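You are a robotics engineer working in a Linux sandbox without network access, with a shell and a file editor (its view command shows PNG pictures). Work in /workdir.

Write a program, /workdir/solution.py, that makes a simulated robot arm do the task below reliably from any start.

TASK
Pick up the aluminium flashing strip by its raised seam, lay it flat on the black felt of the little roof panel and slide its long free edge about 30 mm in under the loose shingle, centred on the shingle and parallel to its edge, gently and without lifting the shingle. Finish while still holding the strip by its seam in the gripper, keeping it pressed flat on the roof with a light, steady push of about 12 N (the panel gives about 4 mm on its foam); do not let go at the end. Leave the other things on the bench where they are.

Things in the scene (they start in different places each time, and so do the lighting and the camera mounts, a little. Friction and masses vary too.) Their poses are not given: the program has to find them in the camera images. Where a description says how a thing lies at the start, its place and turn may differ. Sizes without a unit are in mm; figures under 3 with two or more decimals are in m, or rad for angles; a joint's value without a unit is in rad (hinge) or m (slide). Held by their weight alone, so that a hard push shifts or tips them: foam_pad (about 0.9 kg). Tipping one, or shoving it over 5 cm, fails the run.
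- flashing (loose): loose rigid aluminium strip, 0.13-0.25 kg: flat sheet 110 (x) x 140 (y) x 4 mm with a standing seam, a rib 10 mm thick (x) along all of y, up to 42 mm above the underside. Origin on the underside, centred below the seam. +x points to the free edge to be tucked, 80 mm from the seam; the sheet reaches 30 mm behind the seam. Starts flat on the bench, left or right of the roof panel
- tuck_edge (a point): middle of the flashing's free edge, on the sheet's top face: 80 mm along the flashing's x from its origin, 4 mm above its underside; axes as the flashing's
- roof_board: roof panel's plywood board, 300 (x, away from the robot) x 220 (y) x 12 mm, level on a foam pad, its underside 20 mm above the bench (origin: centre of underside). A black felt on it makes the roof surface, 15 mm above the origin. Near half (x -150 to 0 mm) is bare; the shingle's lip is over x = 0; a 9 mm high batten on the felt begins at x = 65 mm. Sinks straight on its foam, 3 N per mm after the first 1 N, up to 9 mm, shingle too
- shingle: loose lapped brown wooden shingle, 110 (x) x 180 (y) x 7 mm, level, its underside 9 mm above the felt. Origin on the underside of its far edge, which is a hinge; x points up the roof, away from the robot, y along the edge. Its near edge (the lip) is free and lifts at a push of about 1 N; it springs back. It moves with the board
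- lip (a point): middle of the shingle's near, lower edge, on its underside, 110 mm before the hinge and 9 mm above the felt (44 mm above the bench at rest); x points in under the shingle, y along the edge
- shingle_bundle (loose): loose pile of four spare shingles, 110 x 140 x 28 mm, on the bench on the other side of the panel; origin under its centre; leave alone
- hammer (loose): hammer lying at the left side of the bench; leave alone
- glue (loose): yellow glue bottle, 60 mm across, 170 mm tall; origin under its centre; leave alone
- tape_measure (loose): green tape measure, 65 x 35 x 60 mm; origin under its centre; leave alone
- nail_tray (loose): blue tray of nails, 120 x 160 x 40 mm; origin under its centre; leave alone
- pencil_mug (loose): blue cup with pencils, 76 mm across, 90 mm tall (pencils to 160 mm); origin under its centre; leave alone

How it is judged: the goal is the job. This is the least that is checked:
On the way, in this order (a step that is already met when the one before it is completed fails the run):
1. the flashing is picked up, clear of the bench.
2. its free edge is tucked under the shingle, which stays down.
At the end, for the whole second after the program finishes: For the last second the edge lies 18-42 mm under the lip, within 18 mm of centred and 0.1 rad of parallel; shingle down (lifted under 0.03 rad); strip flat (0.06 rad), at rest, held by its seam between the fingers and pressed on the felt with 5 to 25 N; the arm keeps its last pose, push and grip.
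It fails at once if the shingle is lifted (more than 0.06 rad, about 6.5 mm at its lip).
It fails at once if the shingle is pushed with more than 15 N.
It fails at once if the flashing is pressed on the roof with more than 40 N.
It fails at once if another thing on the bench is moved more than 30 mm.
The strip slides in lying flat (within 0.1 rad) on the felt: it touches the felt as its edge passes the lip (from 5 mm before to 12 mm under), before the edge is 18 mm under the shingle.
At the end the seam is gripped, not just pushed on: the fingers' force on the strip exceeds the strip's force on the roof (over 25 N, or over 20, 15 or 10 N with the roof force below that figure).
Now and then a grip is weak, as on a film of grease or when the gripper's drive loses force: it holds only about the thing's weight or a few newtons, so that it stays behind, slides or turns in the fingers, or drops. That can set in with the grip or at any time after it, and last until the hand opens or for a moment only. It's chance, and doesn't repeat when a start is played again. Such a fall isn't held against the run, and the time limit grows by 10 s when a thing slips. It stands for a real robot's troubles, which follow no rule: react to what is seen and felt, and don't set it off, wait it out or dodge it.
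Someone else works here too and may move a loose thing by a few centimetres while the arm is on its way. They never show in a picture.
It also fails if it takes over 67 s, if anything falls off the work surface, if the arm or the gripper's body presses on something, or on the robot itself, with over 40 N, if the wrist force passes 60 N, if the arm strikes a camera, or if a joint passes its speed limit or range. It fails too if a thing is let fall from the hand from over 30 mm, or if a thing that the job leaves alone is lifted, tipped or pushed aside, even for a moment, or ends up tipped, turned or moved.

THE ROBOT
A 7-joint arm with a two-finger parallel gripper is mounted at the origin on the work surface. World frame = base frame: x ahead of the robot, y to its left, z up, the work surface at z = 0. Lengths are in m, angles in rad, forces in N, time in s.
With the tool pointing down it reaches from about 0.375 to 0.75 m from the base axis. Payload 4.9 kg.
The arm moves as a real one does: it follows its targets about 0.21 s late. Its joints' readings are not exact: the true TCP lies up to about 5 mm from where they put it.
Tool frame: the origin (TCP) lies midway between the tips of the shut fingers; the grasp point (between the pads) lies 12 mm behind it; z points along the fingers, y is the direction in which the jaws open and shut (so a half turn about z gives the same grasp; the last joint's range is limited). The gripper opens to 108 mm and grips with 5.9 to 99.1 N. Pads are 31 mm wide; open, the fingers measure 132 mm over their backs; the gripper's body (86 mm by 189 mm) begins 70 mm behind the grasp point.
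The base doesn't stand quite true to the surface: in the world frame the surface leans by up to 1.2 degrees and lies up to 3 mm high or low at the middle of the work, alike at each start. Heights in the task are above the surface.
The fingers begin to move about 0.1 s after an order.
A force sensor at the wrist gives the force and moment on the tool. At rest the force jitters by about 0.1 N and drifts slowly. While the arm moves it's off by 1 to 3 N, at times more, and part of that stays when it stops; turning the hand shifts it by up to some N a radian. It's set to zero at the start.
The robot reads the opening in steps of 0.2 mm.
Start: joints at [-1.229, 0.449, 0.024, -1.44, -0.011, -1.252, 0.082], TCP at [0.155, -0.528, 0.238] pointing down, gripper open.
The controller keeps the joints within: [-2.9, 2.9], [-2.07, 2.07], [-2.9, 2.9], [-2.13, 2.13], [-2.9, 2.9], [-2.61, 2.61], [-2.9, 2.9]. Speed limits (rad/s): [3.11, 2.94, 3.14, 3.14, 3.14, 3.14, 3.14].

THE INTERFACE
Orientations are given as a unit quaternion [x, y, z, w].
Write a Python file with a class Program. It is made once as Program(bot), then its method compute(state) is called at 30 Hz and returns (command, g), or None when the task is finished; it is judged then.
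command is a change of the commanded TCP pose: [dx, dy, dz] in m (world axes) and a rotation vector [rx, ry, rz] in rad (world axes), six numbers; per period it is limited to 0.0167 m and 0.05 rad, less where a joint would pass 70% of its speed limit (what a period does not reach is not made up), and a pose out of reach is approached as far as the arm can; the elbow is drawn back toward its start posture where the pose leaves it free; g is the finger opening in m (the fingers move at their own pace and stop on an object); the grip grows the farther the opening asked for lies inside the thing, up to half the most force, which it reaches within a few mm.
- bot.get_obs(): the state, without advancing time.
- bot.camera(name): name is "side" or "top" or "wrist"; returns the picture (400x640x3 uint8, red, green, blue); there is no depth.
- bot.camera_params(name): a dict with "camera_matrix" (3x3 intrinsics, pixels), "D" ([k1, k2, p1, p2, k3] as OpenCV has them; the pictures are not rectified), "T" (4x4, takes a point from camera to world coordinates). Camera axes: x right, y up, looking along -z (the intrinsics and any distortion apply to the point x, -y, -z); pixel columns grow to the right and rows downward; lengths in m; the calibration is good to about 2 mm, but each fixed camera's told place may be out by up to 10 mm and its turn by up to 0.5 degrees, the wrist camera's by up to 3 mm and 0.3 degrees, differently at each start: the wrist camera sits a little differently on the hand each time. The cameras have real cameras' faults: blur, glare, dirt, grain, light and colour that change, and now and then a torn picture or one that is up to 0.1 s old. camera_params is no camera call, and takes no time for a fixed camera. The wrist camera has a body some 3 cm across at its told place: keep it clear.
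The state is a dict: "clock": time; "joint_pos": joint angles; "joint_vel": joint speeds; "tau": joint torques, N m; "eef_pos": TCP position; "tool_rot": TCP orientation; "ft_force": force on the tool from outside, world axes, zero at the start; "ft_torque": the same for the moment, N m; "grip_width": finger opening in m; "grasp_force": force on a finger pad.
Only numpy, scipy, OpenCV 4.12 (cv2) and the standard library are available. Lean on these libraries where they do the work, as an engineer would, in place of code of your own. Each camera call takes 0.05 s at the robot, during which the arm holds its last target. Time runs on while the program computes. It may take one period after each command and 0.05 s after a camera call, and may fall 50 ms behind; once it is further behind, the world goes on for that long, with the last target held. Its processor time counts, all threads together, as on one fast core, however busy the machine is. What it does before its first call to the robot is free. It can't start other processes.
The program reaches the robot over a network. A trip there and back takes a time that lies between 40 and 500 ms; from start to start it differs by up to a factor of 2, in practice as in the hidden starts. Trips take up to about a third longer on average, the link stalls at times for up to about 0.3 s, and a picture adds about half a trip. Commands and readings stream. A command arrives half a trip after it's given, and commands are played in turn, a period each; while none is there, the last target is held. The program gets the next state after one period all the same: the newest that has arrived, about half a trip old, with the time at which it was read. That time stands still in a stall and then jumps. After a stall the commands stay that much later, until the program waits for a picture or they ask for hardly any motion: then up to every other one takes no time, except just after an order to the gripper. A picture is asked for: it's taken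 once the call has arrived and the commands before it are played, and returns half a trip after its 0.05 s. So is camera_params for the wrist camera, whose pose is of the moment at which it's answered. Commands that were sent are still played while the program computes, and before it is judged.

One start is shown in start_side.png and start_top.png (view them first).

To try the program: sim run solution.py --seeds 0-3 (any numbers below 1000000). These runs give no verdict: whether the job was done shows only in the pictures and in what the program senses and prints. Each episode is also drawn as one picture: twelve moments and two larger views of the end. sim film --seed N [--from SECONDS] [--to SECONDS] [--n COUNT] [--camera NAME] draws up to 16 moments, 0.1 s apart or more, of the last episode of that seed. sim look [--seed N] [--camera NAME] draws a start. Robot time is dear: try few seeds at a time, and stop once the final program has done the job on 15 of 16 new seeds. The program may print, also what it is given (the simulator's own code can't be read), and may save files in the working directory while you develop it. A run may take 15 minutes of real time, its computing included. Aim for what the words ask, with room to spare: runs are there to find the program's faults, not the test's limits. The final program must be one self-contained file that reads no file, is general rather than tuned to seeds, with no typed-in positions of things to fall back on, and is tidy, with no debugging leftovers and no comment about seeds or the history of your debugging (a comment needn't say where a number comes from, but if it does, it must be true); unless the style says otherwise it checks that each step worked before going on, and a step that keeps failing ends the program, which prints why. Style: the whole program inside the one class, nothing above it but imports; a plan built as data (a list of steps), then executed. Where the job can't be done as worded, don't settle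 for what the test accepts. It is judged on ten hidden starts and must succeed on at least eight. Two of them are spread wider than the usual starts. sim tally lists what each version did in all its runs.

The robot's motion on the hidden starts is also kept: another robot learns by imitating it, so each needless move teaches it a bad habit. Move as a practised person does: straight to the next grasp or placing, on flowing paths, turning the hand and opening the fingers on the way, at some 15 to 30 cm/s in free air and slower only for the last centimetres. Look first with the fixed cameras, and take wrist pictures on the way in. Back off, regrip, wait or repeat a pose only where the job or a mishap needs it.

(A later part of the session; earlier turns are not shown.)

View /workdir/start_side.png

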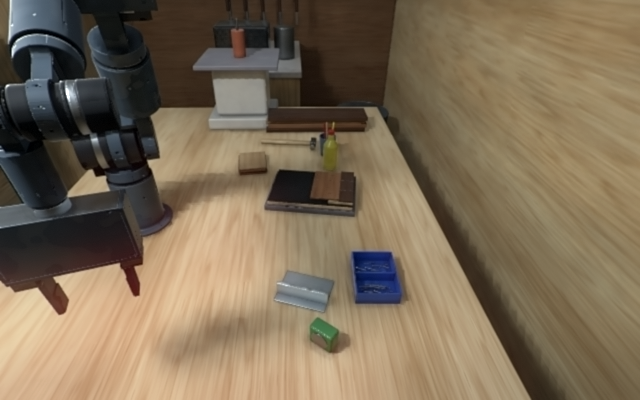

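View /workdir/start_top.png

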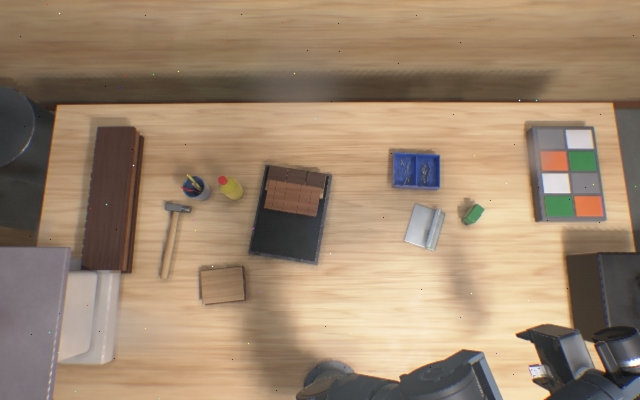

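```bash
cd /workdir; cat > solution.py <<'E'
from collections import Counter, deque
from itertools import product

import cv2
import numpy as np
from scipy.optimize import least_squares
from scipy.spatial.transform import Rotation


class Program:
    """Picks up the flashing, tucks it under the shingle and holds it pressed on the felt.

    A pose is [x, y, z, tilt about x, tilt about y, yaw]; a frame is its 4x4 matrix.
    strip: origin under the middle of the sheet, x toward the free edge.
    roof:  origin on the bench under the middle of the lip, x in under the shingle.
    hand:  origin at the TCP, z up along the fingers, y along the jaws' travel.
    """

    DT = 1 / 30
    SEAM_X, EDGE_X, FELT_Z = -0.025, 0.055, 0.035
    GRASP_Z = 0.018          # finger tips above the strip's underside
    OPENING = 0.050
    HOVER = 0.095            # rise above the grasp, which keeps the gripper's body over the bottle
    CARRY_Z = 0.080          # strip's underside on the way to the roof
    LAND_GAP, TUCK = 0.015, 0.030
    SLIDE_FORCE, HOLD_FORCE = 6.0, 12.0
    STIFFNESS = 2300.0       # foam and arm in series, N/m
    SPEED, TURN_RATE = 0.28, 1.25
    TRIES = 4

    # Straight edges of the things: the two ends in mm, and a weight.
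    STRIP = np.array([
        [55, -66, 3, 55, 66, 3, 1.0], [-55, -66, 3, -55, 66, 3, 1.0],
        [-14, -70, 3, 52, -70, 3, 0.9], [-14, 70, 3, 52, 70, 3, 0.9],
        [-53, -70, 3, -33, -70, 3, 0.3], [-53, 70, 3, -33, 70, 3, 0.3],
        [-20, -66, 42, -20, 66, 42, 0.5], [-30, -66, 42, -30, 66, 42, 0.5],
        [-20, -66, 4, -20, 66, 4, 0.3], [-30, -66, 4, -30, 66, 4, 0.3]])
    OUTLINE, STRIP_NEAR, STRIP_TUCKED = STRIP[:4], STRIP[:8], STRIP[1:8]
    ROOF = np.array([
        [0, -87, 45, 0, 0, 45, 1.0], [0, 0, 45, 0, 87, 45, 1.0],
        [3, -90, 51, 62, -90, 51, 1.0], [3, 90, 51, 62, 90, 51, 1.0],
        [-158, -110, 19, -158, 110, 19, 0.5],
        [-150, -118, 19, 60, -118, 19, 0.7], [-150, 118, 19, 60, 118, 19, 0.7]])
    SHINGLE = ROOF[:4]

    class Mishap(Exception):
        """A step's check failed; the arguments are the remedy's name and the reason."""

    # ---------------------------------------------------------------- the plan

    def __init__(self, bot):
        self.bot = bot
        finish = [self.tuck, self.press]
        fetch = [self.grasp, self.carry, self.aim, self.land] + finish
        self.plan = [self.survey, self.approach] + fetch
        self.remedies = {
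            "survey again": [self.withdraw] + self.plan,
            "find the strip": [self.search] + fetch,
            "aim again": [self.aim, self.land] + finish,
            "regrip": [self.regrip, self.settle] + finish,
            "adjust": finish,
            "stop": [],
        }
        self.state = self.target = self.home = self.opening = self.camera = None
        self.strip = self.roof = self.tall = self.held = self.gripped = None
        self.force_zero = self.felt_level = None
        self.recent = deque(maxlen=12)
        self.commands = self.execute()

    def compute(self, state):
        self.sense(state)
        command = next(self.commands, None)
        return None if command is None else (command, self.opening)

    def execute(self):
        self.target = self.hand_pose()
        self.home, self.opening = self.target.copy(), self.state["grip_width"]
        steps, failures = deque(self.plan), Counter()
        while steps:
            step = steps.popleft()
            try:
                yield from step() or ()
            except self.Mishap as mishap:
                remedy, reason = mishap.args
                failures[step] += 1
                if failures[step] >= self.TRIES or not self.remedies[remedy]:
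                    print(f"Giving up at '{step.__name__}': {reason}.")
                    return
                print(f"{self.state['clock']:.1f} s, '{step.__name__}': {reason}; {remedy}.")
                steps = deque(self.remedies[remedy])

    # ---------------------------------------------------------------- the steps

    def survey(self):
        """Find the roof, the strip and the tall things with the fixed cameras."""
        if self.camera is None:
            self.camera = np.linalg.inv(self.frame(self.target)) @ self.bot.camera_params("wrist")["T"]
            self.lens = self.bot.camera_params("wrist")
        views = [self.make_view(self.bot.camera(name), self.bot.camera_params(name)) for name in ("top", "side")]
        bench = np.stack(np.meshgrid(np.arange(0.2, 0.9, 0.005), np.arange(-0.7, 0.7, 0.005), indexing="ij"), -1)
        self.roof, roof_score = self.spot_roof(views, bench)
        off_roof = self.gap_to_box(bench, self.roof, 0.158, 0.118) > 0.03
        self.strip, strip_score = self.spot_strip(views, bench, off_roof)
        self.tall = self.spot_tall_things(views, bench, off_roof)
        if roof_score < 0.25 or strip_score < 0.18:
            raise self.Mishap("survey again", "the fixed cameras do not show the roof and the strip")

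    def approach(self):
        """Fly to above the seam, and look at it on the way down."""
        hover = self.choose_grasp() + [0, 0, self.HOVER, 0, 0, 0]
        yield from self.follow(self.flight(hover))
        seen, score = self.find_strip(self.wrist_view(), self.strip, 0.06, 0.5, [self.strip[2]])
        if score < 0.2:
            raise self.Mishap("find the strip", "the strip is not where the fixed cameras saw it")
        shift = seen[:2] - self.strip[:2]
        if np.linalg.norm(shift) < 0.022:    # as small as the top camera's own error, which the tall things share
            self.tall += [(place + shift, radius) for place, radius in self.tall]
        self.strip = seen

    def grasp(self):
        """Come down around the seam and grip it."""
        goal = self.choose_grasp()
        up = self.frame(goal)[:3, 2]
        change = goal - self.target
        descent = np.r_[up * (change[:3] @ up), 0, 0, 0]
        aside = self.duration(change - descent, 0.3)
        down = self.duration(descent, 0.45, 0.16)
        path = self.blend([(change - descent, 0, aside), (descent, max(aside - 0.35, 0), down)])
        zero = self.force()
        for pose in path:
            if np.linalg.norm(self.force() - zero) > 12:
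                raise self.Mishap("find the strip", "the fingers touched something on the way down")
            yield self.command(pose)
        yield from self.close_on_seam("find the strip")

    def carry(self):
        """Lift the strip and bring it, turned, to above the bare felt."""
        hover = self.hand_for_strip(-0.028, self.FELT_Z + 0.028)
        for pose in self.carrying_path(hover):
            self.check_not_dropped()
            yield self.command(pose)

    def aim(self):
        """See how the strip sits in the fingers and where exactly the lip is."""
        view = self.wrist_view()
        self.check_not_dropped()
        if self.see_held_strip(view, self.STRIP_NEAR) < 0.15:
            raise self.Mishap("aim again", "the strip cannot be made out in the fingers")
        strip = view["hand"] @ self.frame(self.held)
        self.hide(view, strip, [-0.057, -0.072, 0], [0.057, 0.072, 0.004])
        if self.see_roof(view, 0.032, 0.08) < 0.15:
            raise self.Mishap("aim again", "the shingle cannot be made out")

    def land(self):
        """Lower the strip until it is felt to touch the felt, just short of the lip."""
        felt = self.FELT_Z + self.strip_level_error()
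        goal = self.hand_for_strip(-self.LAND_GAP, felt + 0.002)
        change = goal - self.target
        descent = change * [0, 0, 1, 0, 0, 0]
        aside = self.duration(change - descent, 0.3)
        hanging = [self.force()[2]]
        for pose in self.blend([(change - descent, 0, aside), (descent, max(aside - 0.4, 0), 0.7)]):
            self.check_not_dropped()
            if self.state["eef_pos"][2] > goal[2] + 0.008:
                hanging.append(self.state["ft_force"][2])
            self.force_zero = np.median(hanging)
            if self.push() > 5:
                break
            yield self.command(pose)
        for _ in range(round(5 / self.DT)):
            self.check_not_dropped()
            if self.push() > 2.5:
                break
            pose = self.target.copy()
            pose[2] = np.clip(self.state["eef_pos"][2] - 0.005, pose[2] - 0.012 * self.DT, pose[2])
            yield self.command(pose)
        else:
            raise self.Mishap("stop", "the felt is not where it was seen")
        yield from self.settle()

    def settle(self):
        """Take up the sliding force, and see that the strip lies flat and firmly held."""
        for _ in range(round(0.3 / self.DT)):
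            yield self.command(self.pressing(self.target, self.SLIDE_FORCE))
        self.see_strip_on_roof()
        self.felt_level = self.felt_by_touch()
        self.check_grip()
        self.check_seat()

    def tuck(self):
        """Slide the strip in under the shingle, lightly pressed on the felt."""
        goal = self.hand_for_strip(self.TUCK, self.FELT_Z)
        change = (goal - self.target) * [1, 1, 0, 0, 0, 1]
        across = self.force()[:2]
        for pose in self.blend([(change, 0, self.duration(change, 0.4, 0.045))]):
            self.check_grip()
            if np.linalg.norm(self.force()[:2] - across) > 8 + max(self.push(), self.SLIDE_FORCE):
                raise self.Mishap("stop", "the strip meets an obstacle")
            yield self.command(self.pressing(pose, self.SLIDE_FORCE))

    def press(self):
        """Build up the holding force, and check the finished job."""
        steady = 0
        for _ in range(round(4 / self.DT)):
            self.check_grip()
            steady = steady + 1 if abs(self.push() - self.HOLD_FORCE) < 1.5 else 0
            if steady >= 6:
                break
            yield self.command(self.pressing(self.target, self.HOLD_FORCE))
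        if self.see_strip_on_roof() < 0.15:
            raise self.Mishap("adjust", "the strip and the shingle cannot be made out")
        self.check_grip()
        self.check_seat()
        depth, off_centre, skew = self.tuck_measures()
        report = (f"{depth * 1000:.1f} mm under the lip, {off_centre * 1000:.1f} mm off centre, "
                  f"{skew:.3f} rad off parallel, pressed with {self.push():.1f} N")
        if (abs(depth - self.TUCK) > 0.005 or abs(off_centre) > 0.007 or abs(skew) > 0.04
                or abs(self.push() - self.HOLD_FORCE) > 3):
            raise self.Mishap("adjust", "the edge is " + report)
        print(f"Done: the edge is {report}.")

    # ---------------------------------------------------------------- the remedies

    def regrip(self):
        """Open the fingers while the felt carries the strip, and take the seam anew."""
        strip = self.pose_of(self.frame(self.hand_pose()) @ self.frame(self.held))
        self.strip = strip * [1, 1, 0, 0, 0, 1] + [0, 0, self.FELT_Z, 0, 0, 0]
        self.opening, self.felt_level = 0.034, None
        yield from self.hold(0.35)
        change = self.grasp_pose(self.target[5]) - self.target
        yield from self.follow(self.blend([(change, 0, self.duration(change, 0.3, 0.05))]))
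        yield from self.close_on_seam("regrip")

    def search(self):
        """Rise over the place where the strip was last known, and look for it in any attitude."""
        self.opening = self.OPENING
        self.target[:3] = self.target[:3]
        seam = (self.frame(self.strip) @ [self.SEAM_X, 0, 0, 1])[:2]
        lookout = np.r_[seam, max(self.target[2], 0.14), 0, 0, self.wrap(self.strip[5] + np.pi / 2, self.target[5], np.pi)]
        change = lookout - self.target
        rise = change * [0, 0, 1, 0, 0, 0]
        wait = 0.35 if self.target[2] < 0.09 else 0
        yield from self.follow(self.blend([(rise, 0, self.duration(rise, 0.4)),
                                           (change - rise, wait, self.duration(change - rise, 0.4))]))
        yield from self.hold(0.2)
        seen, score = self.find_strip(self.wrist_view(), self.strip, 0.10, np.pi / 2, [0, 0.018, self.FELT_Z, 0.048])
        if score < 0.22:
            raise self.Mishap("survey again", "the wrist camera does not show the strip")
        self.strip = seen

    def withdraw(self):
        """Take the arm out of the fixed cameras' view."""
        if np.linalg.norm(self.home - self.target) > 0.01:
            yield from self.follow(self.flight(self.home))

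    # ---------------------------------------------------------------- grip and touch

    def sense(self, state):
        self.state = state
        if not self.recent or state["clock"] > self.recent[-1]["clock"]:
            self.recent.append(state)

    def mean_of(self, key):
        """Mean of the readings of the last tenth of a second."""
        return np.mean([s[key] for s in self.recent if s["clock"] > self.state["clock"] - 0.09], axis=0)

    def force(self):
        return self.mean_of("ft_force")

    def push(self):
        return self.force()[2] - self.force_zero

    def felt_by_touch(self):
        """TCP height at which the push would vanish; it stays the same unless the seam slips."""
        return self.mean_of("eef_pos")[2] + self.push() / self.STIFFNESS

    def pressing(self, pose, force):
        """The pose with its height set for this push. Height and force are read at the same
        moment, so the link's delay does not enter the estimate."""
        error = self.felt_by_touch() - force / self.STIFFNESS - self.target[2]
        pose = pose.copy()
        pose[2] = self.target[2] + np.clip(0.3 * error, -0.012 * self.DT, 0.04 * self.DT)
        return pose

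    def close_on_seam(self, remedy):
        """Shut the fingers, and note how the strip sits in them."""
        travel = self.opening - 0.010
        self.opening = 0.0
        yield from self.hold(0.15 + travel / 0.13)
        view = self.wrist_view()
        for _ in range(round(0.7 / self.DT)):
            if self.state["grasp_force"] > 35:
                break
            yield self.command(self.target)
        if not 0.008 < self.state["grip_width"] < 0.013:
            raise self.Mishap(remedy, "the fingers did not close on the seam")
        self.held = self.pose_of(np.linalg.inv(view["hand"]) @ self.frame(self.strip))
        self.held[5] = self.wrap(np.pi / 2, self.held[5], np.pi)
        self.held[1] = -self.SEAM_X * np.sin(self.held[5])
        self.see_held_strip(view, self.STRIP_TUCKED if self.is_tucked() else self.STRIP_NEAR, resting=True)
        self.gripped, self.grasp_level = self.held.copy(), self.hand_pose()[2] - self.strip[2]
        if self.state["grasp_force"] < 35:
            self.opening = 0.030
            yield from self.hold(0.4)
            raise self.Mishap("regrip" if remedy == "regrip" else "grasp again", "the grip is weak")

    def strip_level_error(self):
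        return self.grasp_level + self.gripped[2]

    def check_not_dropped(self):
        if self.state["grip_width"] < 0.006:
            last = next((s for s in reversed(self.recent) if s["grip_width"] > 0.009), self.recent[0])
            strip = self.pose_of(self.frame(self.hand_pose(last)) @ self.frame(self.held))
            self.strip = strip * [1, 1, 0, 0, 0, 1]
            raise self.Mishap("find the strip", "the strip has left the fingers")

    def check_grip(self):
        if self.mean_of("grasp_force") < 30:
            raise self.Mishap("regrip", "the grip has gone weak")
        if self.felt_level is not None and self.felt_by_touch() < self.felt_level - 0.003:
            raise self.Mishap("regrip", "the fingers slide down the seam")

    def check_seat(self):
        slip = self.held - self.gripped
        if abs(slip[2]) > 0.005 or abs(slip[4]) > 0.03:
            raise self.Mishap("regrip", "the strip has shifted in the fingers")

    # ---------------------------------------------------------------- motion

    def command(self, pose):
        turn = Rotation.from_matrix(self.frame(pose)[:3, :3] @ self.frame(self.target)[:3, :3].T)
        change = np.r_[pose[:3] - self.target[:3], turn.as_rotvec()]
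        self.target = pose.copy()
        return change

    def follow(self, path):
        for pose in path:
            yield self.command(pose)

    def hold(self, seconds):
        return self.follow([self.target] * round(seconds / self.DT))

    def duration(self, change, ramp, speed=SPEED):
        cruise = max(np.linalg.norm(change[:3]) / speed, np.linalg.norm(change[3:]) / self.TURN_RATE)
        return cruise + ramp

    def progress(self, times, start, duration):
        """Share of a leg that is done at these times: soft start, steady middle, soft end."""
        u = np.linspace(0, duration, 100)
        ramp = np.minimum(np.minimum(u, duration - u) / min(0.45, duration / 2), 1)
        done = np.cumsum(np.sin(ramp * np.pi / 2) ** 2)
        return np.interp(times - start, u, done / done[-1])

    def blend(self, legs, bow=0.0):
        """Poses along overlapping legs (change, start, duration) from the present target.
        The first leg's path bows away from the base by the given distance."""
        times = np.arange(1, np.ceil(max(start + span for _, start, span in legs) / self.DT) + 1) * self.DT
        shares = np.array([self.progress(times, start, span) for _, start, span in legs])
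        path = self.target + shares.T @ np.array([change for change, _, _ in legs])
        middle = self.target[:2] + legs[0][0][:2] / 2
        path[:, :2] += np.outer(4 * shares[0] * (1 - shares[0]), bow * middle / np.linalg.norm(middle))
        return path

    def least_bow(self, goal):
        """Bow that keeps the way to the goal out of the cramped zone near the base."""
        radii = np.linalg.norm(np.linspace(self.target[:2], goal[:2], 21), axis=1)
        return 1.3 * max(min(0.43, radii[0], radii[-1]) - radii.min(), 0)

    def flight(self, goal):
        """Path of the empty hand; it ends coming straight down, or starts going straight up."""
        change = goal - self.target
        height = change * [0, 0, 1, 0, 0, 0]
        across = self.duration(change - height, 0.45)
        vertical = self.duration(height, 0.45, 0.12)
        if height[2] < 0:
            legs = [(change - height, 0, across), (height, max(across + 0.25 - vertical, 0), vertical)]
        else:
            legs = [(change - height, 0.3, across), (height, 0, vertical)]
        return self.blend(legs, self.least_bow(goal))

    def carrying_path(self, goal):
        """The most direct carry on which the strip and the gripper stay clear of the tall things."""
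        change = goal - self.target
        top = max(self.CARRY_Z - self.held[2], self.target[2] + 0.04)
        rise = np.array([0, 0, top - self.target[2], 0, 0, 0])
        shift, turn = change * [1, 1, 0, 0, 0, 0], change * [0, 0, 0, 1, 1, 1]
        options = []
        for bow, delay in product((0, -0.03, -0.06), (0, 0.3, 0.6, 0.9)):
            turning = self.duration(turn, 0.45)
            moving = max(self.duration(shift, 0.45), min(turning, self.duration(shift, 0.45, 0.18)))
            end = 0.4 + max(moving, delay + turning)
            path = self.blend([(shift, 0.4, moving), (turn, 0.4 + delay, end - 0.4 - delay), (rise, 0, 0.75),
                               (change - shift - turn - rise, end - 0.45, 0.6)], self.least_bow(goal) + bow)
            strips = self.poses_of_held(path)
            gaps = np.min([np.minimum(self.gap_to_box(place, path, 0.043, 0.095),
                                      self.gap_to_box(place, strips, 0.055, 0.070)) - radius
                           for place, radius in self.tall], axis=0)
            shortfall = max(min(gaps[0] - 0.002, 0.025) - gaps.min(), 0)
            options.append((100 * shortfall + 0.2 * delay - 3 * bow, path))
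            if shortfall == 0 and len(options) == 1:
                break
        return min(options, key=lambda option: option[0])[1]

    def poses_of_held(self, path):
        strips = path + [0, 0, 0, 0, 0, self.held[5]]
        strips[:, :3] = (self.frame(path) @ np.r_[self.held[:3], 1])[:, :3]
        return strips

    def grasp_pose(self, near_yaw, aside=0.0, along=0.0):
        place = self.frame(self.strip) @ [self.SEAM_X + aside, along, self.GRASP_Z, 1]
        return np.r_[place[:3], self.strip[3:5], self.wrap(self.strip[5] + np.pi / 2, near_yaw, np.pi)]

    def choose_grasp(self):
        """Hand pose for the grasp, and the opening for it. Beside a tall thing the hand stands
        off centre, and the closing fingers draw the seam away from it."""
        bearing = np.arctan2(self.strip[1], self.strip[0])
        near = self.wrap(self.strip[5] + np.pi / 2, bearing, np.pi)

        def turning(yaw):
            return abs(yaw - self.target[5]) + abs(self.wrap(yaw - self.strip[5] + self.roof[5], 0) - yaw)

        yaw = min((y for y in (near, near - np.pi, near + np.pi) if abs(y - bearing) < 2.1), key=turning)
        options = []
        for aside, along in product(np.linspace(-0.028, 0.028, 9), np.linspace(-0.024, 0.024, 7)):
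            pose, opening = self.grasp_pose(yaw, aside, along), self.OPENING + 2 * abs(aside)
            gap = min(self.gap_to_box(place, pose, 0.043, 0.095) - radius for place, radius in self.tall)
            shortfall = max(0.018 - gap, 0)
            if self.strip[2] < 0.01:
                backs = np.array([[x, y * (opening / 2 + 0.012), 0, 1] for x in (-0.016, 0.016) for y in (-1, 1)])
                backs = (backs @ self.frame(pose).T)[:, :2]
                shortfall += abs(aside) and max(0.012 - self.gap_to_box(backs, self.roof, 0.158, 0.118).min(), 0)
            options.append((10 * shortfall + abs(aside) + abs(along), pose, opening))
        _, pose, self.opening = min(options, key=lambda option: option[0])
        return pose

    def hand_for_strip(self, depth, height):
        """Hand pose that holds the strip level and centred, its edge this far under the lip."""
        held = self.held.copy()
        if abs(held[4] - self.gripped[4]) < 0.03:
            held[3:5] = 0
        strip = self.frame(self.roof * [1, 1, 0, 0, 0, 1]) @ self.frame([depth - self.EDGE_X, 0, height, 0, 0, 0])
        return self.pose_of(strip @ np.linalg.inv(self.frame(held)))

    def tuck_measures(self):
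        """Depth under the lip, distance off centre and skew of the free edge."""
        strip = np.linalg.inv(self.frame(self.roof)) @ self.frame(self.hand_pose()) @ self.frame(self.held)
        edge = strip @ [self.EDGE_X, 0, 0, 1]
        return edge[0], edge[1], self.pose_of(strip)[5]

    def is_tucked(self):
        depth, off_centre, _ = self.tuck_measures()
        return depth > -0.006 and abs(off_centre) < 0.05 and self.felt_known()

    def felt_known(self):
        return self.force_zero is not None

    # ---------------------------------------------------------------- geometry

    @staticmethod
    def frame(pose):
        pose = np.asarray(pose, float)
        frame = np.zeros(pose.shape[:-1] + (4, 4))
        tilt, yaw = pose[..., 3:] * [1, 1, 0], pose[..., 3:] * [0, 0, 1]
        frame[..., :3, :3] = Rotation.from_rotvec(tilt).as_matrix() @ Rotation.from_rotvec(yaw).as_matrix()
        frame[..., :3, 3], frame[..., 3, 3] = pose[..., :3], 1
        return frame

    @staticmethod
    def pose_of(frame):
        axis = np.cross([0, 0, 1], frame[:3, 2])
        tilt = axis / np.sinc(np.arccos(np.clip(frame[2, 2], -1, 1)) / np.pi)
        level = Rotation.from_rotvec(-tilt).as_matrix() @ frame[:3, :3]
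        return np.r_[frame[:3, 3], tilt[:2], np.arctan2(level[1, 0], level[0, 0])]

    @staticmethod
    def wrap(angle, near, period=2 * np.pi):
        return near + (angle - near + period / 2) % period - period / 2

    @staticmethod
    def gap_to_box(points, pose, half_x, half_y):
        """Level distance from points to a rectangle centred on a pose; either may be many."""
        dx, dy = points[..., 0] - pose[..., 0], points[..., 1] - pose[..., 1]
        cos, sin = np.cos(pose[..., 5]), np.sin(pose[..., 5])
        return np.hypot(np.maximum(abs(cos * dx + sin * dy) - half_x, 0), np.maximum(abs(cos * dy - sin * dx) - half_y, 0))

    def hand_pose(self, state=None):
        state = state or self.state
        frame = np.eye(4)
        frame[:3, :3] = Rotation.from_quat(state["tool_rot"]).as_matrix() * [1, -1, -1]
        frame[:3, 3] = state["eef_pos"]
        pose = self.pose_of(frame)
        if self.target is not None:
            pose[5] = self.wrap(pose[5], self.target[5])
        return pose

    # ---------------------------------------------------------------- pictures

    @staticmethod
    def make_view(image, params):
        """A picture with its edge field: the gradient's doubled angle, at a length that saturates at 1."""
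        if np.any(params["D"]):
            image = cv2.undistort(image, params["camera_matrix"], params["D"])
        logs = np.log(cv2.GaussianBlur(cv2.medianBlur(image, 3).astype(np.float32), (0, 0), 0.7) + 25)
        light_and_hue = cv2.transform(logs, np.float32([[1 / 3, 1 / 3, 1 / 3], [-1.5, 0, 1.5]]))
        gx, gy = (cv2.Sobel(light_and_hue, -1, *order, scale=1 / 8) for order in ((1, 0), (0, 1)))
        xx, yy, xy = (cv2.transform(term, np.float32([[1, 1]])) for term in (gx * gx, gy * gy, gx * gy))
        size = np.sqrt(xx + yy) + 1e-6
        field = cv2.merge([xx - yy, 2 * xy]) / (size * (size + 0.04))[..., None]
        return {"image": image, "field": field, "K": params["camera_matrix"], "T": params["T"]}

    def wrist_view(self):
        image = self.bot.camera("wrist")
        self.sense(self.bot.get_obs())
        # The reading is a little newer than the picture, when the arm trailed its target by more.
        hand = self.frame(self.target + 1.3 * (self.hand_pose() - self.target))
        view = self.make_view(image, dict(self.lens, T=hand @ self.camera))
        view["hand"] = hand
        half = self.state["grip_width"] / 2
        self.hide(view, hand, [-0.1, -0.15, 0.075], [0.019, 0.15, 0.14])
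        for side in (-1, 1):
            self.hide(view, hand, [-0.016, side * (half - 0.002), -0.002], [0.016, side * (half + 0.015), 0.08])
        return view

    def hide(self, view, frame, corner, opposite):
        """Ignore the edges in the part of the picture that a box covers."""
        corners = np.array(list(product(*zip(corner, opposite))))
        pixels = self.project(view, corners @ frame[:3, :3].T + frame[:3, 3])
        cv2.fillConvexPoly(view["field"], cv2.convexHull(pixels.round().astype(np.int32)), (0, 0))

    @staticmethod
    def project(view, points):
        local = (points - view["T"][:3, 3]) @ view["T"][:3, :3]
        rays = local[..., :2] * [1, -1] / np.maximum(-local[..., 2:], 0.01)
        return rays * np.diag(view["K"])[:2] + view["K"][:2, 2]

    @staticmethod
    def sample(picture, pixels):
        flat = pixels.reshape(len(pixels), -1, 2).astype(np.float32)
        return cv2.remap(picture, flat, None, cv2.INTER_LINEAR).reshape(pixels.shape[:-1] + picture.shape[2:])

    @staticmethod
    def alignment(field, direction):
        """How strongly the field shows an edge that runs in this direction."""
        dx, dy = direction[..., 0], direction[..., 1]
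        return (field[..., 0] * (dy * dy - dx * dx) - 2 * field[..., 1] * dx * dy) / (dx * dx + dy * dy + 1e-9)

    def scores(self, view, edges, frames, blur=1.0, count=6):
        """Mean support for the edges in the picture, for each of many frames."""
        field = cv2.GaussianBlur(view["field"], (0, 0), blur) if blur else view["field"]
        ends, scores = edges[:, :6].reshape(-1, 3) / 1000, []
        for part in np.array_split(frames, len(frames) // 2000 + 1):
            points = ends @ part[:, :3, :3].transpose(0, 2, 1) + part[:, None, :3, 3]
            pixels = self.project(view, points).astype(np.float32)
            start, run = pixels[:, 0::2], pixels[:, 1::2] - pixels[:, 0::2]
            seen = sum(self.sample(field, start + share * run) for share in np.linspace(0, 1, count).tolist())
            scores.append(self.alignment(seen / count, run) @ edges[:, 6] / edges[:, 6].sum())
        return np.concatenate(scores)

    def frames_around(self, pose, spans, steps):
        """Frames on a grid around a pose, in its own axes; the turns vary slowest."""
        axes = [np.arange(-round(span / step), round(span / step) + 1) * step for span, step in zip(spans, steps)]
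        shifts = np.array(list(product(*axes[:3])))
        turns = self.frame(pose) @ self.frame([(0, 0, 0, *turn) for turn in product(*axes[3:])])
        frames = np.repeat(turns[:, None], len(shifts), axis=1)
        frames[..., :3, 3] += shifts @ self.frame(pose)[:3, :3].T
        return frames.reshape(-1, 4, 4)

    def fit(self, view, edges, frame, freedom):
        """Draw a frame's edges onto the picture's. Freedom gives the likely size of the change
        in each of the frame's own six axes, 0 for none. Returns the frame and its score."""
        free = np.flatnonzero(freedom)
        sizes = np.array(freedom)[free]
        shares = np.linspace(0, 1, 14)[:, None, None]
        points = ((1 - shares) * edges[:, :3] + shares * edges[:, 3:6]) / 1000

        def moved(change):
            pose = np.zeros(6)
            pose[free] = change * sizes
            return frame @ self.frame(pose)

        def pixels(change):
            placed = moved(change)
            return self.project(view, points @ placed[:3, :3].T + placed[:3, 3])

        change = np.zeros(len(free))
        for reach in (4, 2.5, 1.5):
            here = pixels(change)
            run = here[-1] - here[0]
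            normal = run[:, ::-1] * [-1, 1] / np.linalg.norm(run, axis=1, keepdims=True)
            offsets = np.linspace(-reach, reach, 17)
            seen = self.sample(view["field"], here + offsets[:, None, None, None] * normal)
            strength = np.maximum(self.alignment(seen, run), 0) * np.exp(-0.4 * (offsets / reach) ** 2)[:, None, None]
            near_peak = np.maximum(strength - 0.8 * strength.max(0), 0) + 1e-9
            found = here + (np.tensordot(offsets, near_peak, 1) / near_peak.sum(0))[..., None] * normal
            weight = 1.5 * np.sqrt(strength.max(0) * edges[:, 6])

            def errors(change):
                return np.r_[(weight * ((pixels(change) - found) * normal).sum(-1)).ravel(), change]

            change = least_squares(errors, change, loss="soft_l1", max_nfev=3, x_scale="jac").x
        return moved(change), self.scores(view, edges, moved(change)[None], 0, 14)[0]

    # ---------------------------------------------------------------- the fixed cameras

    def overhead(self, view, bench, height):
        """The picture as a map of the level plane at this height."""
        points = np.dstack([bench, np.full(bench.shape[:2], height)])
        return self.sample(view["image"], self.project(view, points)).astype(np.float32)

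    @staticmethod
    def blob(values, inner, outer):
        return cv2.blur(values, (inner, inner)) - cv2.blur(values, (outer, outer))

    @staticmethod
    def peak(bench, values):
        return bench[np.unravel_index(np.argmax(values), values.shape)]

    def spot_roof(self, views, bench):
        """The felt is the darkest large patch; the roof's edges are then fitted around it."""
        darkness = -sum(self.blob(np.log(self.overhead(v, bench, self.FELT_Z).max(2) + 20), 27, 81) for v in views)
        radius = np.linalg.norm(bench, axis=2)
        felt = self.peak(bench, darkness * (radius < 0.78) * (bench[..., 0] > 0.28))
        frames = self.frames_around(np.r_[felt + [0.07, 0], 0, 0, 0, 0], [0.06, 0.06, 0, 0, 0, 0.64],
                                    [0.005, 0.005, 1, 1, 1, 0.04])
        best = frames[np.argmax(self.scores(views[0], self.ROOF, frames))]
        frame, score = self.fit(views[0], self.ROOF, best, [0.01, 0.01, 0, 0, 0, 0.05])
        return self.pose_of(frame), score

    def metal_map(self, view, bench):
        """1 where the bench shows bright and grey rather than wooden; burnt-out pixels count less."""
        image = self.overhead(view, bench, 0.004)
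        red, green, blue = np.moveaxis(np.log(image + 10), 2, 0)
        cool, light = blue - (red + green) / 2, (red + green + blue) / 3
        grey = 1 - cool / min(np.median(cool), -0.1)
        tests = [1.6 * grey, 2.8 - grey, (light - np.median(light) + 1.1) / 0.3, (0.3 - green + red) / 0.1]
        return np.clip(tests, 0, 1).prod(0) * (1 - 0.6 * np.clip((image.min(2) - 238) / 12, 0, 1))

    def spot_strip(self, views, bench, off_roof):
        """Of the most metal-like patches, the one whose edges match best in both cameras."""
        maps = [self.metal_map(view, bench) for view in views]
        likeness = np.minimum(*(cv2.blur(m, (17, 17)) for m in maps)) + 1.5 * sum(self.blob(m, 17, 45) for m in maps)
        likeness = cv2.GaussianBlur(likeness, (0, 0), 3) * off_roof * (np.linalg.norm(bench, axis=2) < 0.8)
        options = []
        while len(options) < 4 and not any(option[0] > likeness.max() * 0.3 + 0.9 for option in options):
            place, like = self.peak(bench, likeness), likeness.max()
            likeness[np.linalg.norm(bench - place, axis=2) < 0.08] = 0
            frames = self.frames_around(np.r_[place, 0, 0, 0, 0], [0.032, 0.032, 0, 0, 0, np.pi],
                                        [0.004, 0.004, 1, 1, 1, np.pi / 32]).reshape(65, -1, 4, 4)
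            top, side = (self.scores(view, self.STRIP, frames.reshape(-1, 4, 4)).reshape(65, -1) for view in views)
            both = top.max(1) + side.max(1)
            turn = np.argmax(both)
            options.append((both[turn] + 0.3 * like, frames[turn, np.argmax(top[turn])], both[turn] / 2))
        _, frame, score = max(options, key=lambda option: option[0])
        return self.pose_of(self.fit(views[0], self.STRIP_NEAR, frame, [0.01, 0.01, 0, 0, 0, 0.1])[0]), score

    def spot_tall_things(self, views, bench, off_roof):
        """Place and radius of the yellow bottle and of the blue cup."""
        def tint(view, height, mix, most):
            value = mix(*np.moveaxis(np.log(self.overhead(view, bench, height) + 10), 2, 0))
            return np.clip(value - np.median(value), 0, most)

        def yellow(view, height):
            return cv2.blur(tint(view, height, lambda r, g, b: np.minimum(r, g + 0.15) - b, 0.5), (9, 9))

        def blue(view, height):
            return tint(view, height, lambda r, g, b: b - r - 3 * np.maximum(g - np.maximum(r, b), 0), 0.7)

        top, side = views
        bottle = self.peak(bench, (4 * yellow(top, 0.07) + yellow(side, 0.03) + yellow(side, 0.09)) * off_roof)
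        tray = self.peak(bench, cv2.blur(blue(top, 0.03) + blue(side, 0.03), (27, 27)) * off_roof)
        elsewhere = (np.linalg.norm(bench - tray, axis=2) > 0.12) & (self.gap_to_box(bench, self.strip, 0.055, 0.07) > 0.03)
        cup = self.peak(bench, (2 * self.blob(blue(top, 0.07), 13, 29) + self.blob(blue(side, 0.05), 11, 29))
                        * off_roof * elsewhere)
        return [(bottle, 0.030), (cup, 0.040)]

    # ---------------------------------------------------------------- the wrist camera

    def find_strip(self, view, guess, span, turn, heights):
        """Pose and score of the loose strip; given several heights, it may also lie tilted."""
        options = []
        for height in heights:
            frames = self.frames_around(np.r_[guess[:2], height, 0, 0, guess[5]], [span, span, 0, 0, 0, turn],
                                        [0.005, 0.005, 1, 1, 1, 0.07])
            frames = frames[np.argsort(self.scores(view, self.OUTLINE, frames, 1.5))[-200:]]
            for ends in (frames, frames @ self.frame([0, 0, 0, 0, 0, np.pi])):
                best = ends[np.argmax(self.scores(view, self.STRIP_NEAR, ends, 1.2, 12))]
                options.append(self.fit(view, self.STRIP_NEAR, best, [0.01, 0.01, 0.004, 0, 0, 0.1]))
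        frame, score = max(options, key=lambda option: option[1])
        pose = self.pose_of(frame)
        if len(heights) == 1:
            pose[2] = heights[0]
        return pose, score

    def see_held_strip(self, view, edges, resting=False):
        """Update the strip's pose in the hand. The pads leave it free to slide along and down, and to roll."""
        freedom = [0.003, 0.01, 0.005 if len(edges) == len(self.STRIP_NEAR) else 0.001, 0.01 if resting else 0.05, 0, 0.01]
        expected = view["hand"] @ self.frame(self.held)
        frames = self.frames_around(self.pose_of(expected), [0.003, 0.024, 0.021, 0.36, 0, 0],
                                    [0.003, 0.003, 0.007, 0.09, 1, 1])
        frame, score = self.fit(view, edges, expected, freedom)
        support = self.scores(view, edges, frames)
        if support.max() > self.scores(view, edges, frame[None])[0] + 0.03:
            frame, score = self.fit(view, edges, frames[np.argmax(support)], freedom)
        if score >= 0.15:
            self.held = self.pose_of(np.linalg.inv(view["hand"]) @ frame)
        return score

    def see_roof(self, view, span, turn):
        frames = self.frames_around(self.roof, [span, span, 0, 0, 0, turn], [0.002, 0.002, 1, 1, 1, 0.02])
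        best = frames[np.argmax(self.scores(view, self.ROOF if span > 0.01 else self.SHINGLE, frames))]
        frame, score = self.fit(view, self.SHINGLE, best, [0.005, 0.005, 0, 0, 0, 0.02])
        if score >= 0.15:
            self.roof = self.pose_of(frame)
        return score

    def see_strip_on_roof(self):
        """Measure the strip against the shingle in one picture, so that the camera's errors cancel."""
        view = self.wrist_view()
        self.target[[0, 1, 5]] = self.hand_pose()[[0, 1, 5]]
        score = self.see_held_strip(view, self.STRIP_TUCKED if self.is_tucked() else self.STRIP_NEAR)
        self.roof[2] = (view["hand"] @ self.frame(self.held))[2, 3] - self.FELT_Z
        return min(score, self.see_roof(view, 0.008, 0.02))
E
cat > devtail.py <<'E'


import pickle, time
np.set_printoptions(precision=4, suppress=True, linewidth=200)
Base = Program
class Program(Base):
    def __init__(s, bot):
        s.log = dict(tr=[], pics=[], fits=[]); s.tag = ''
        super().__init__(bot)
    def compute(s, st):
        r = super().compute(st)
        if r is None:
            name = f'/workdir/log/r{time.time():.3f}.pkl'; print(name); pickle.dump(s.log, open(name, 'wb')); return None
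        g = s.commands.gi_frame.f_locals['step'].__name__
        if g != s.tag: s.tag = g; s.log.setdefault('tags', []).append((g, st['clock']))
        s.log['tr'].append((g, st, s.target.copy(), r[1], s.force_zero))
        return s.inject(r, st)
    def inject(s, r, st): return r
    def make_view(s, image, params):
        v = Base.make_view(image, params)
        s.log['pics'].append(dict(image=image, params=params, st=s.state, target=s.target.copy(), fits=[], tag=s.commands.gi_frame.f_locals['step'].__name__,
            prior={k: None if getattr(s, k) is None else np.array(getattr(s, k)) for k in ('strip', 'roof', 'held')}))
        v['log'] = s.log['pics'][-1]
        return v
    def fit(s, view, edges, frame, freedom):
        f, sc = super().fit(view, edges, frame, freedom)
        view['log']['fits'].append((edges, f, sc)); return f, sc
    def find_strip(s, view, guess, *a):
        p, sc = super().find_strip(view, guess, *a)
        print('find %.2f' % sc, p, 'shift', (p - guess)[:2], '%.3f' % s.wrap(p[5] - guess[5], 0), np.array([f[2] for f in view['log']['fits']]).round(2)); return p, sc
    def see_held_strip(s, view, *a, **k):
        sc = super().see_held_strip(view, *a, **k); print('%.1f held %.2f' % (s.state['clock'], sc), s.held); return sc
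    def see_roof(s, view, *a):
        old = s.roof.copy(); sc = super().see_roof(view, *a); print('     roof %.2f' % sc, s.roof[[0, 1, 2, 5]], (s.roof - old)[[0, 1, 5]], 'felt', s.felt_level); return sc
E
cat > t1.py <<'E'
from util import *; from solution import Program
import time
cv2.setNumThreads(1)
def draw(s,v,edges,F,im,k,col=(255,0,0)):
    P=edges[:,:6].reshape(-1,3)/1000@F[:3,:3].T+F[:3,3]
    for a,b in s.project(v,P).reshape(-1,2,2):
        cv2.line(im,tuple(int(x) for x in ((a+.5)*k-.5)*16),tuple(int(x) for x in ((b+.5)*k-.5)*16),col,1,cv2.LINE_AA,4)
class B:
    def __init__(s,d): s.d=d
    def camera(s,n): return s.d[n]
    def camera_params(s,n): return s.d[n+'_p']
if __name__=='__main__':
  out=[]
  for d in load():
    t=time.process_time();s=Program(B(d));s.camera=1;s.sense(d['st']);s.target=s.hand_pose()
    s.survey();t=time.process_time()-t
    g=s.choose_grasp()
    print('%.2f'%t,s.roof[[0,1,5]],s.strip[[0,1,5]],(np.linalg.inv(s.frame(s.strip))@np.r_[g[:3],1])[:2]+[.025,0],'%.2f'%g[5],np.array([s.gap_to_box(p,g,.043,.095)-r for p,r in s.tall]))
    v=s.make_view(d['top'],d['top_p'])
    im=cv2.resize(v['image'],None,fx=2,fy=2,interpolation=cv2.INTER_CUBIC)
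    draw(s,v,s.ROOF,s.frame(s.roof),im,2);draw(s,v,s.STRIP_NEAR,s.frame(s.strip),im,2)
    a=np.linspace(0,6.3,17);C=np.c_[np.cos(a),np.sin(a),0*a];C=np.c_[C[:-1],C[1:]]*1000
    for o,r in s.tall: draw(s,v,C*r,s.frame(np.r_[o,.09,0,0,0]),im,2)
    out.append(im[260:620,340:1000])
  mont(out[:12],3,'m.png');mont(out[12:],3,'m2.png')
E
OMP_NUM_THREADS=1 python3 t1.py
```

View /workdir/m.png

View /workdir/m2.png

```text
0.15 [ 0.3235 -0.6871  0.0189] [ 0.582  -0.1846 -0.5101] [0. 0.] -2.08 [0.4283 0.5397]
0.13 [ 0.5895  0.0314 -0.1564] [ 0.4927 -0.2233 -0.5537] [-0.  0.] -2.12 [0.455  0.5546]
0.13 [0.5552 0.034  0.0403] [ 0.5574 -0.4077  1.7927] [-0.  0.] 0.22 [0.5984 0.1117]
0.12 [ 0.5847 -0.0066  0.1869] [ 0.472  -0.4188  0.6853] [0. 0.] -0.89 [0.6468 0.359 ]
0.13 [ 0.5353  0.0513 -0.0387] [ 0.6141  0.2759 -1.4312] [ 0.    -0.008] 0.14 [0.0919 0.0214]
0.13 [ 0.5841 -0.0747 -0.1726] [ 0.4997 -0.3726  0.8777] [-0.  0.] -0.69 [0.5985 0.6641]
0.13 [ 0.3687 -0.6858 -0.0091] [ 0.4281 -0.3613  2.4517] [-0.  0.] 0.88 [0.6504 0.6797]
0.29 [ 0.3747 -0.681  -0.1319] [ 0.5285  0.0514 -1.6839] [-0. -0.] -0.11 [0.2101 0.2436]
Traceback (most recent call last):
  File "/workdir/t1.py", line 16, in <module>
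    s.survey();t=time.process_time()-t
    ~~~~~~~~^^
  File "/workdir/solution.py", line 106, in survey
    raise self.Mishap("survey again", "the fixed cameras do not show the roof and the strip")
solution.Program.Mishap: ('survey again', 'the fixed cameras do not show the roof and the strip')
```

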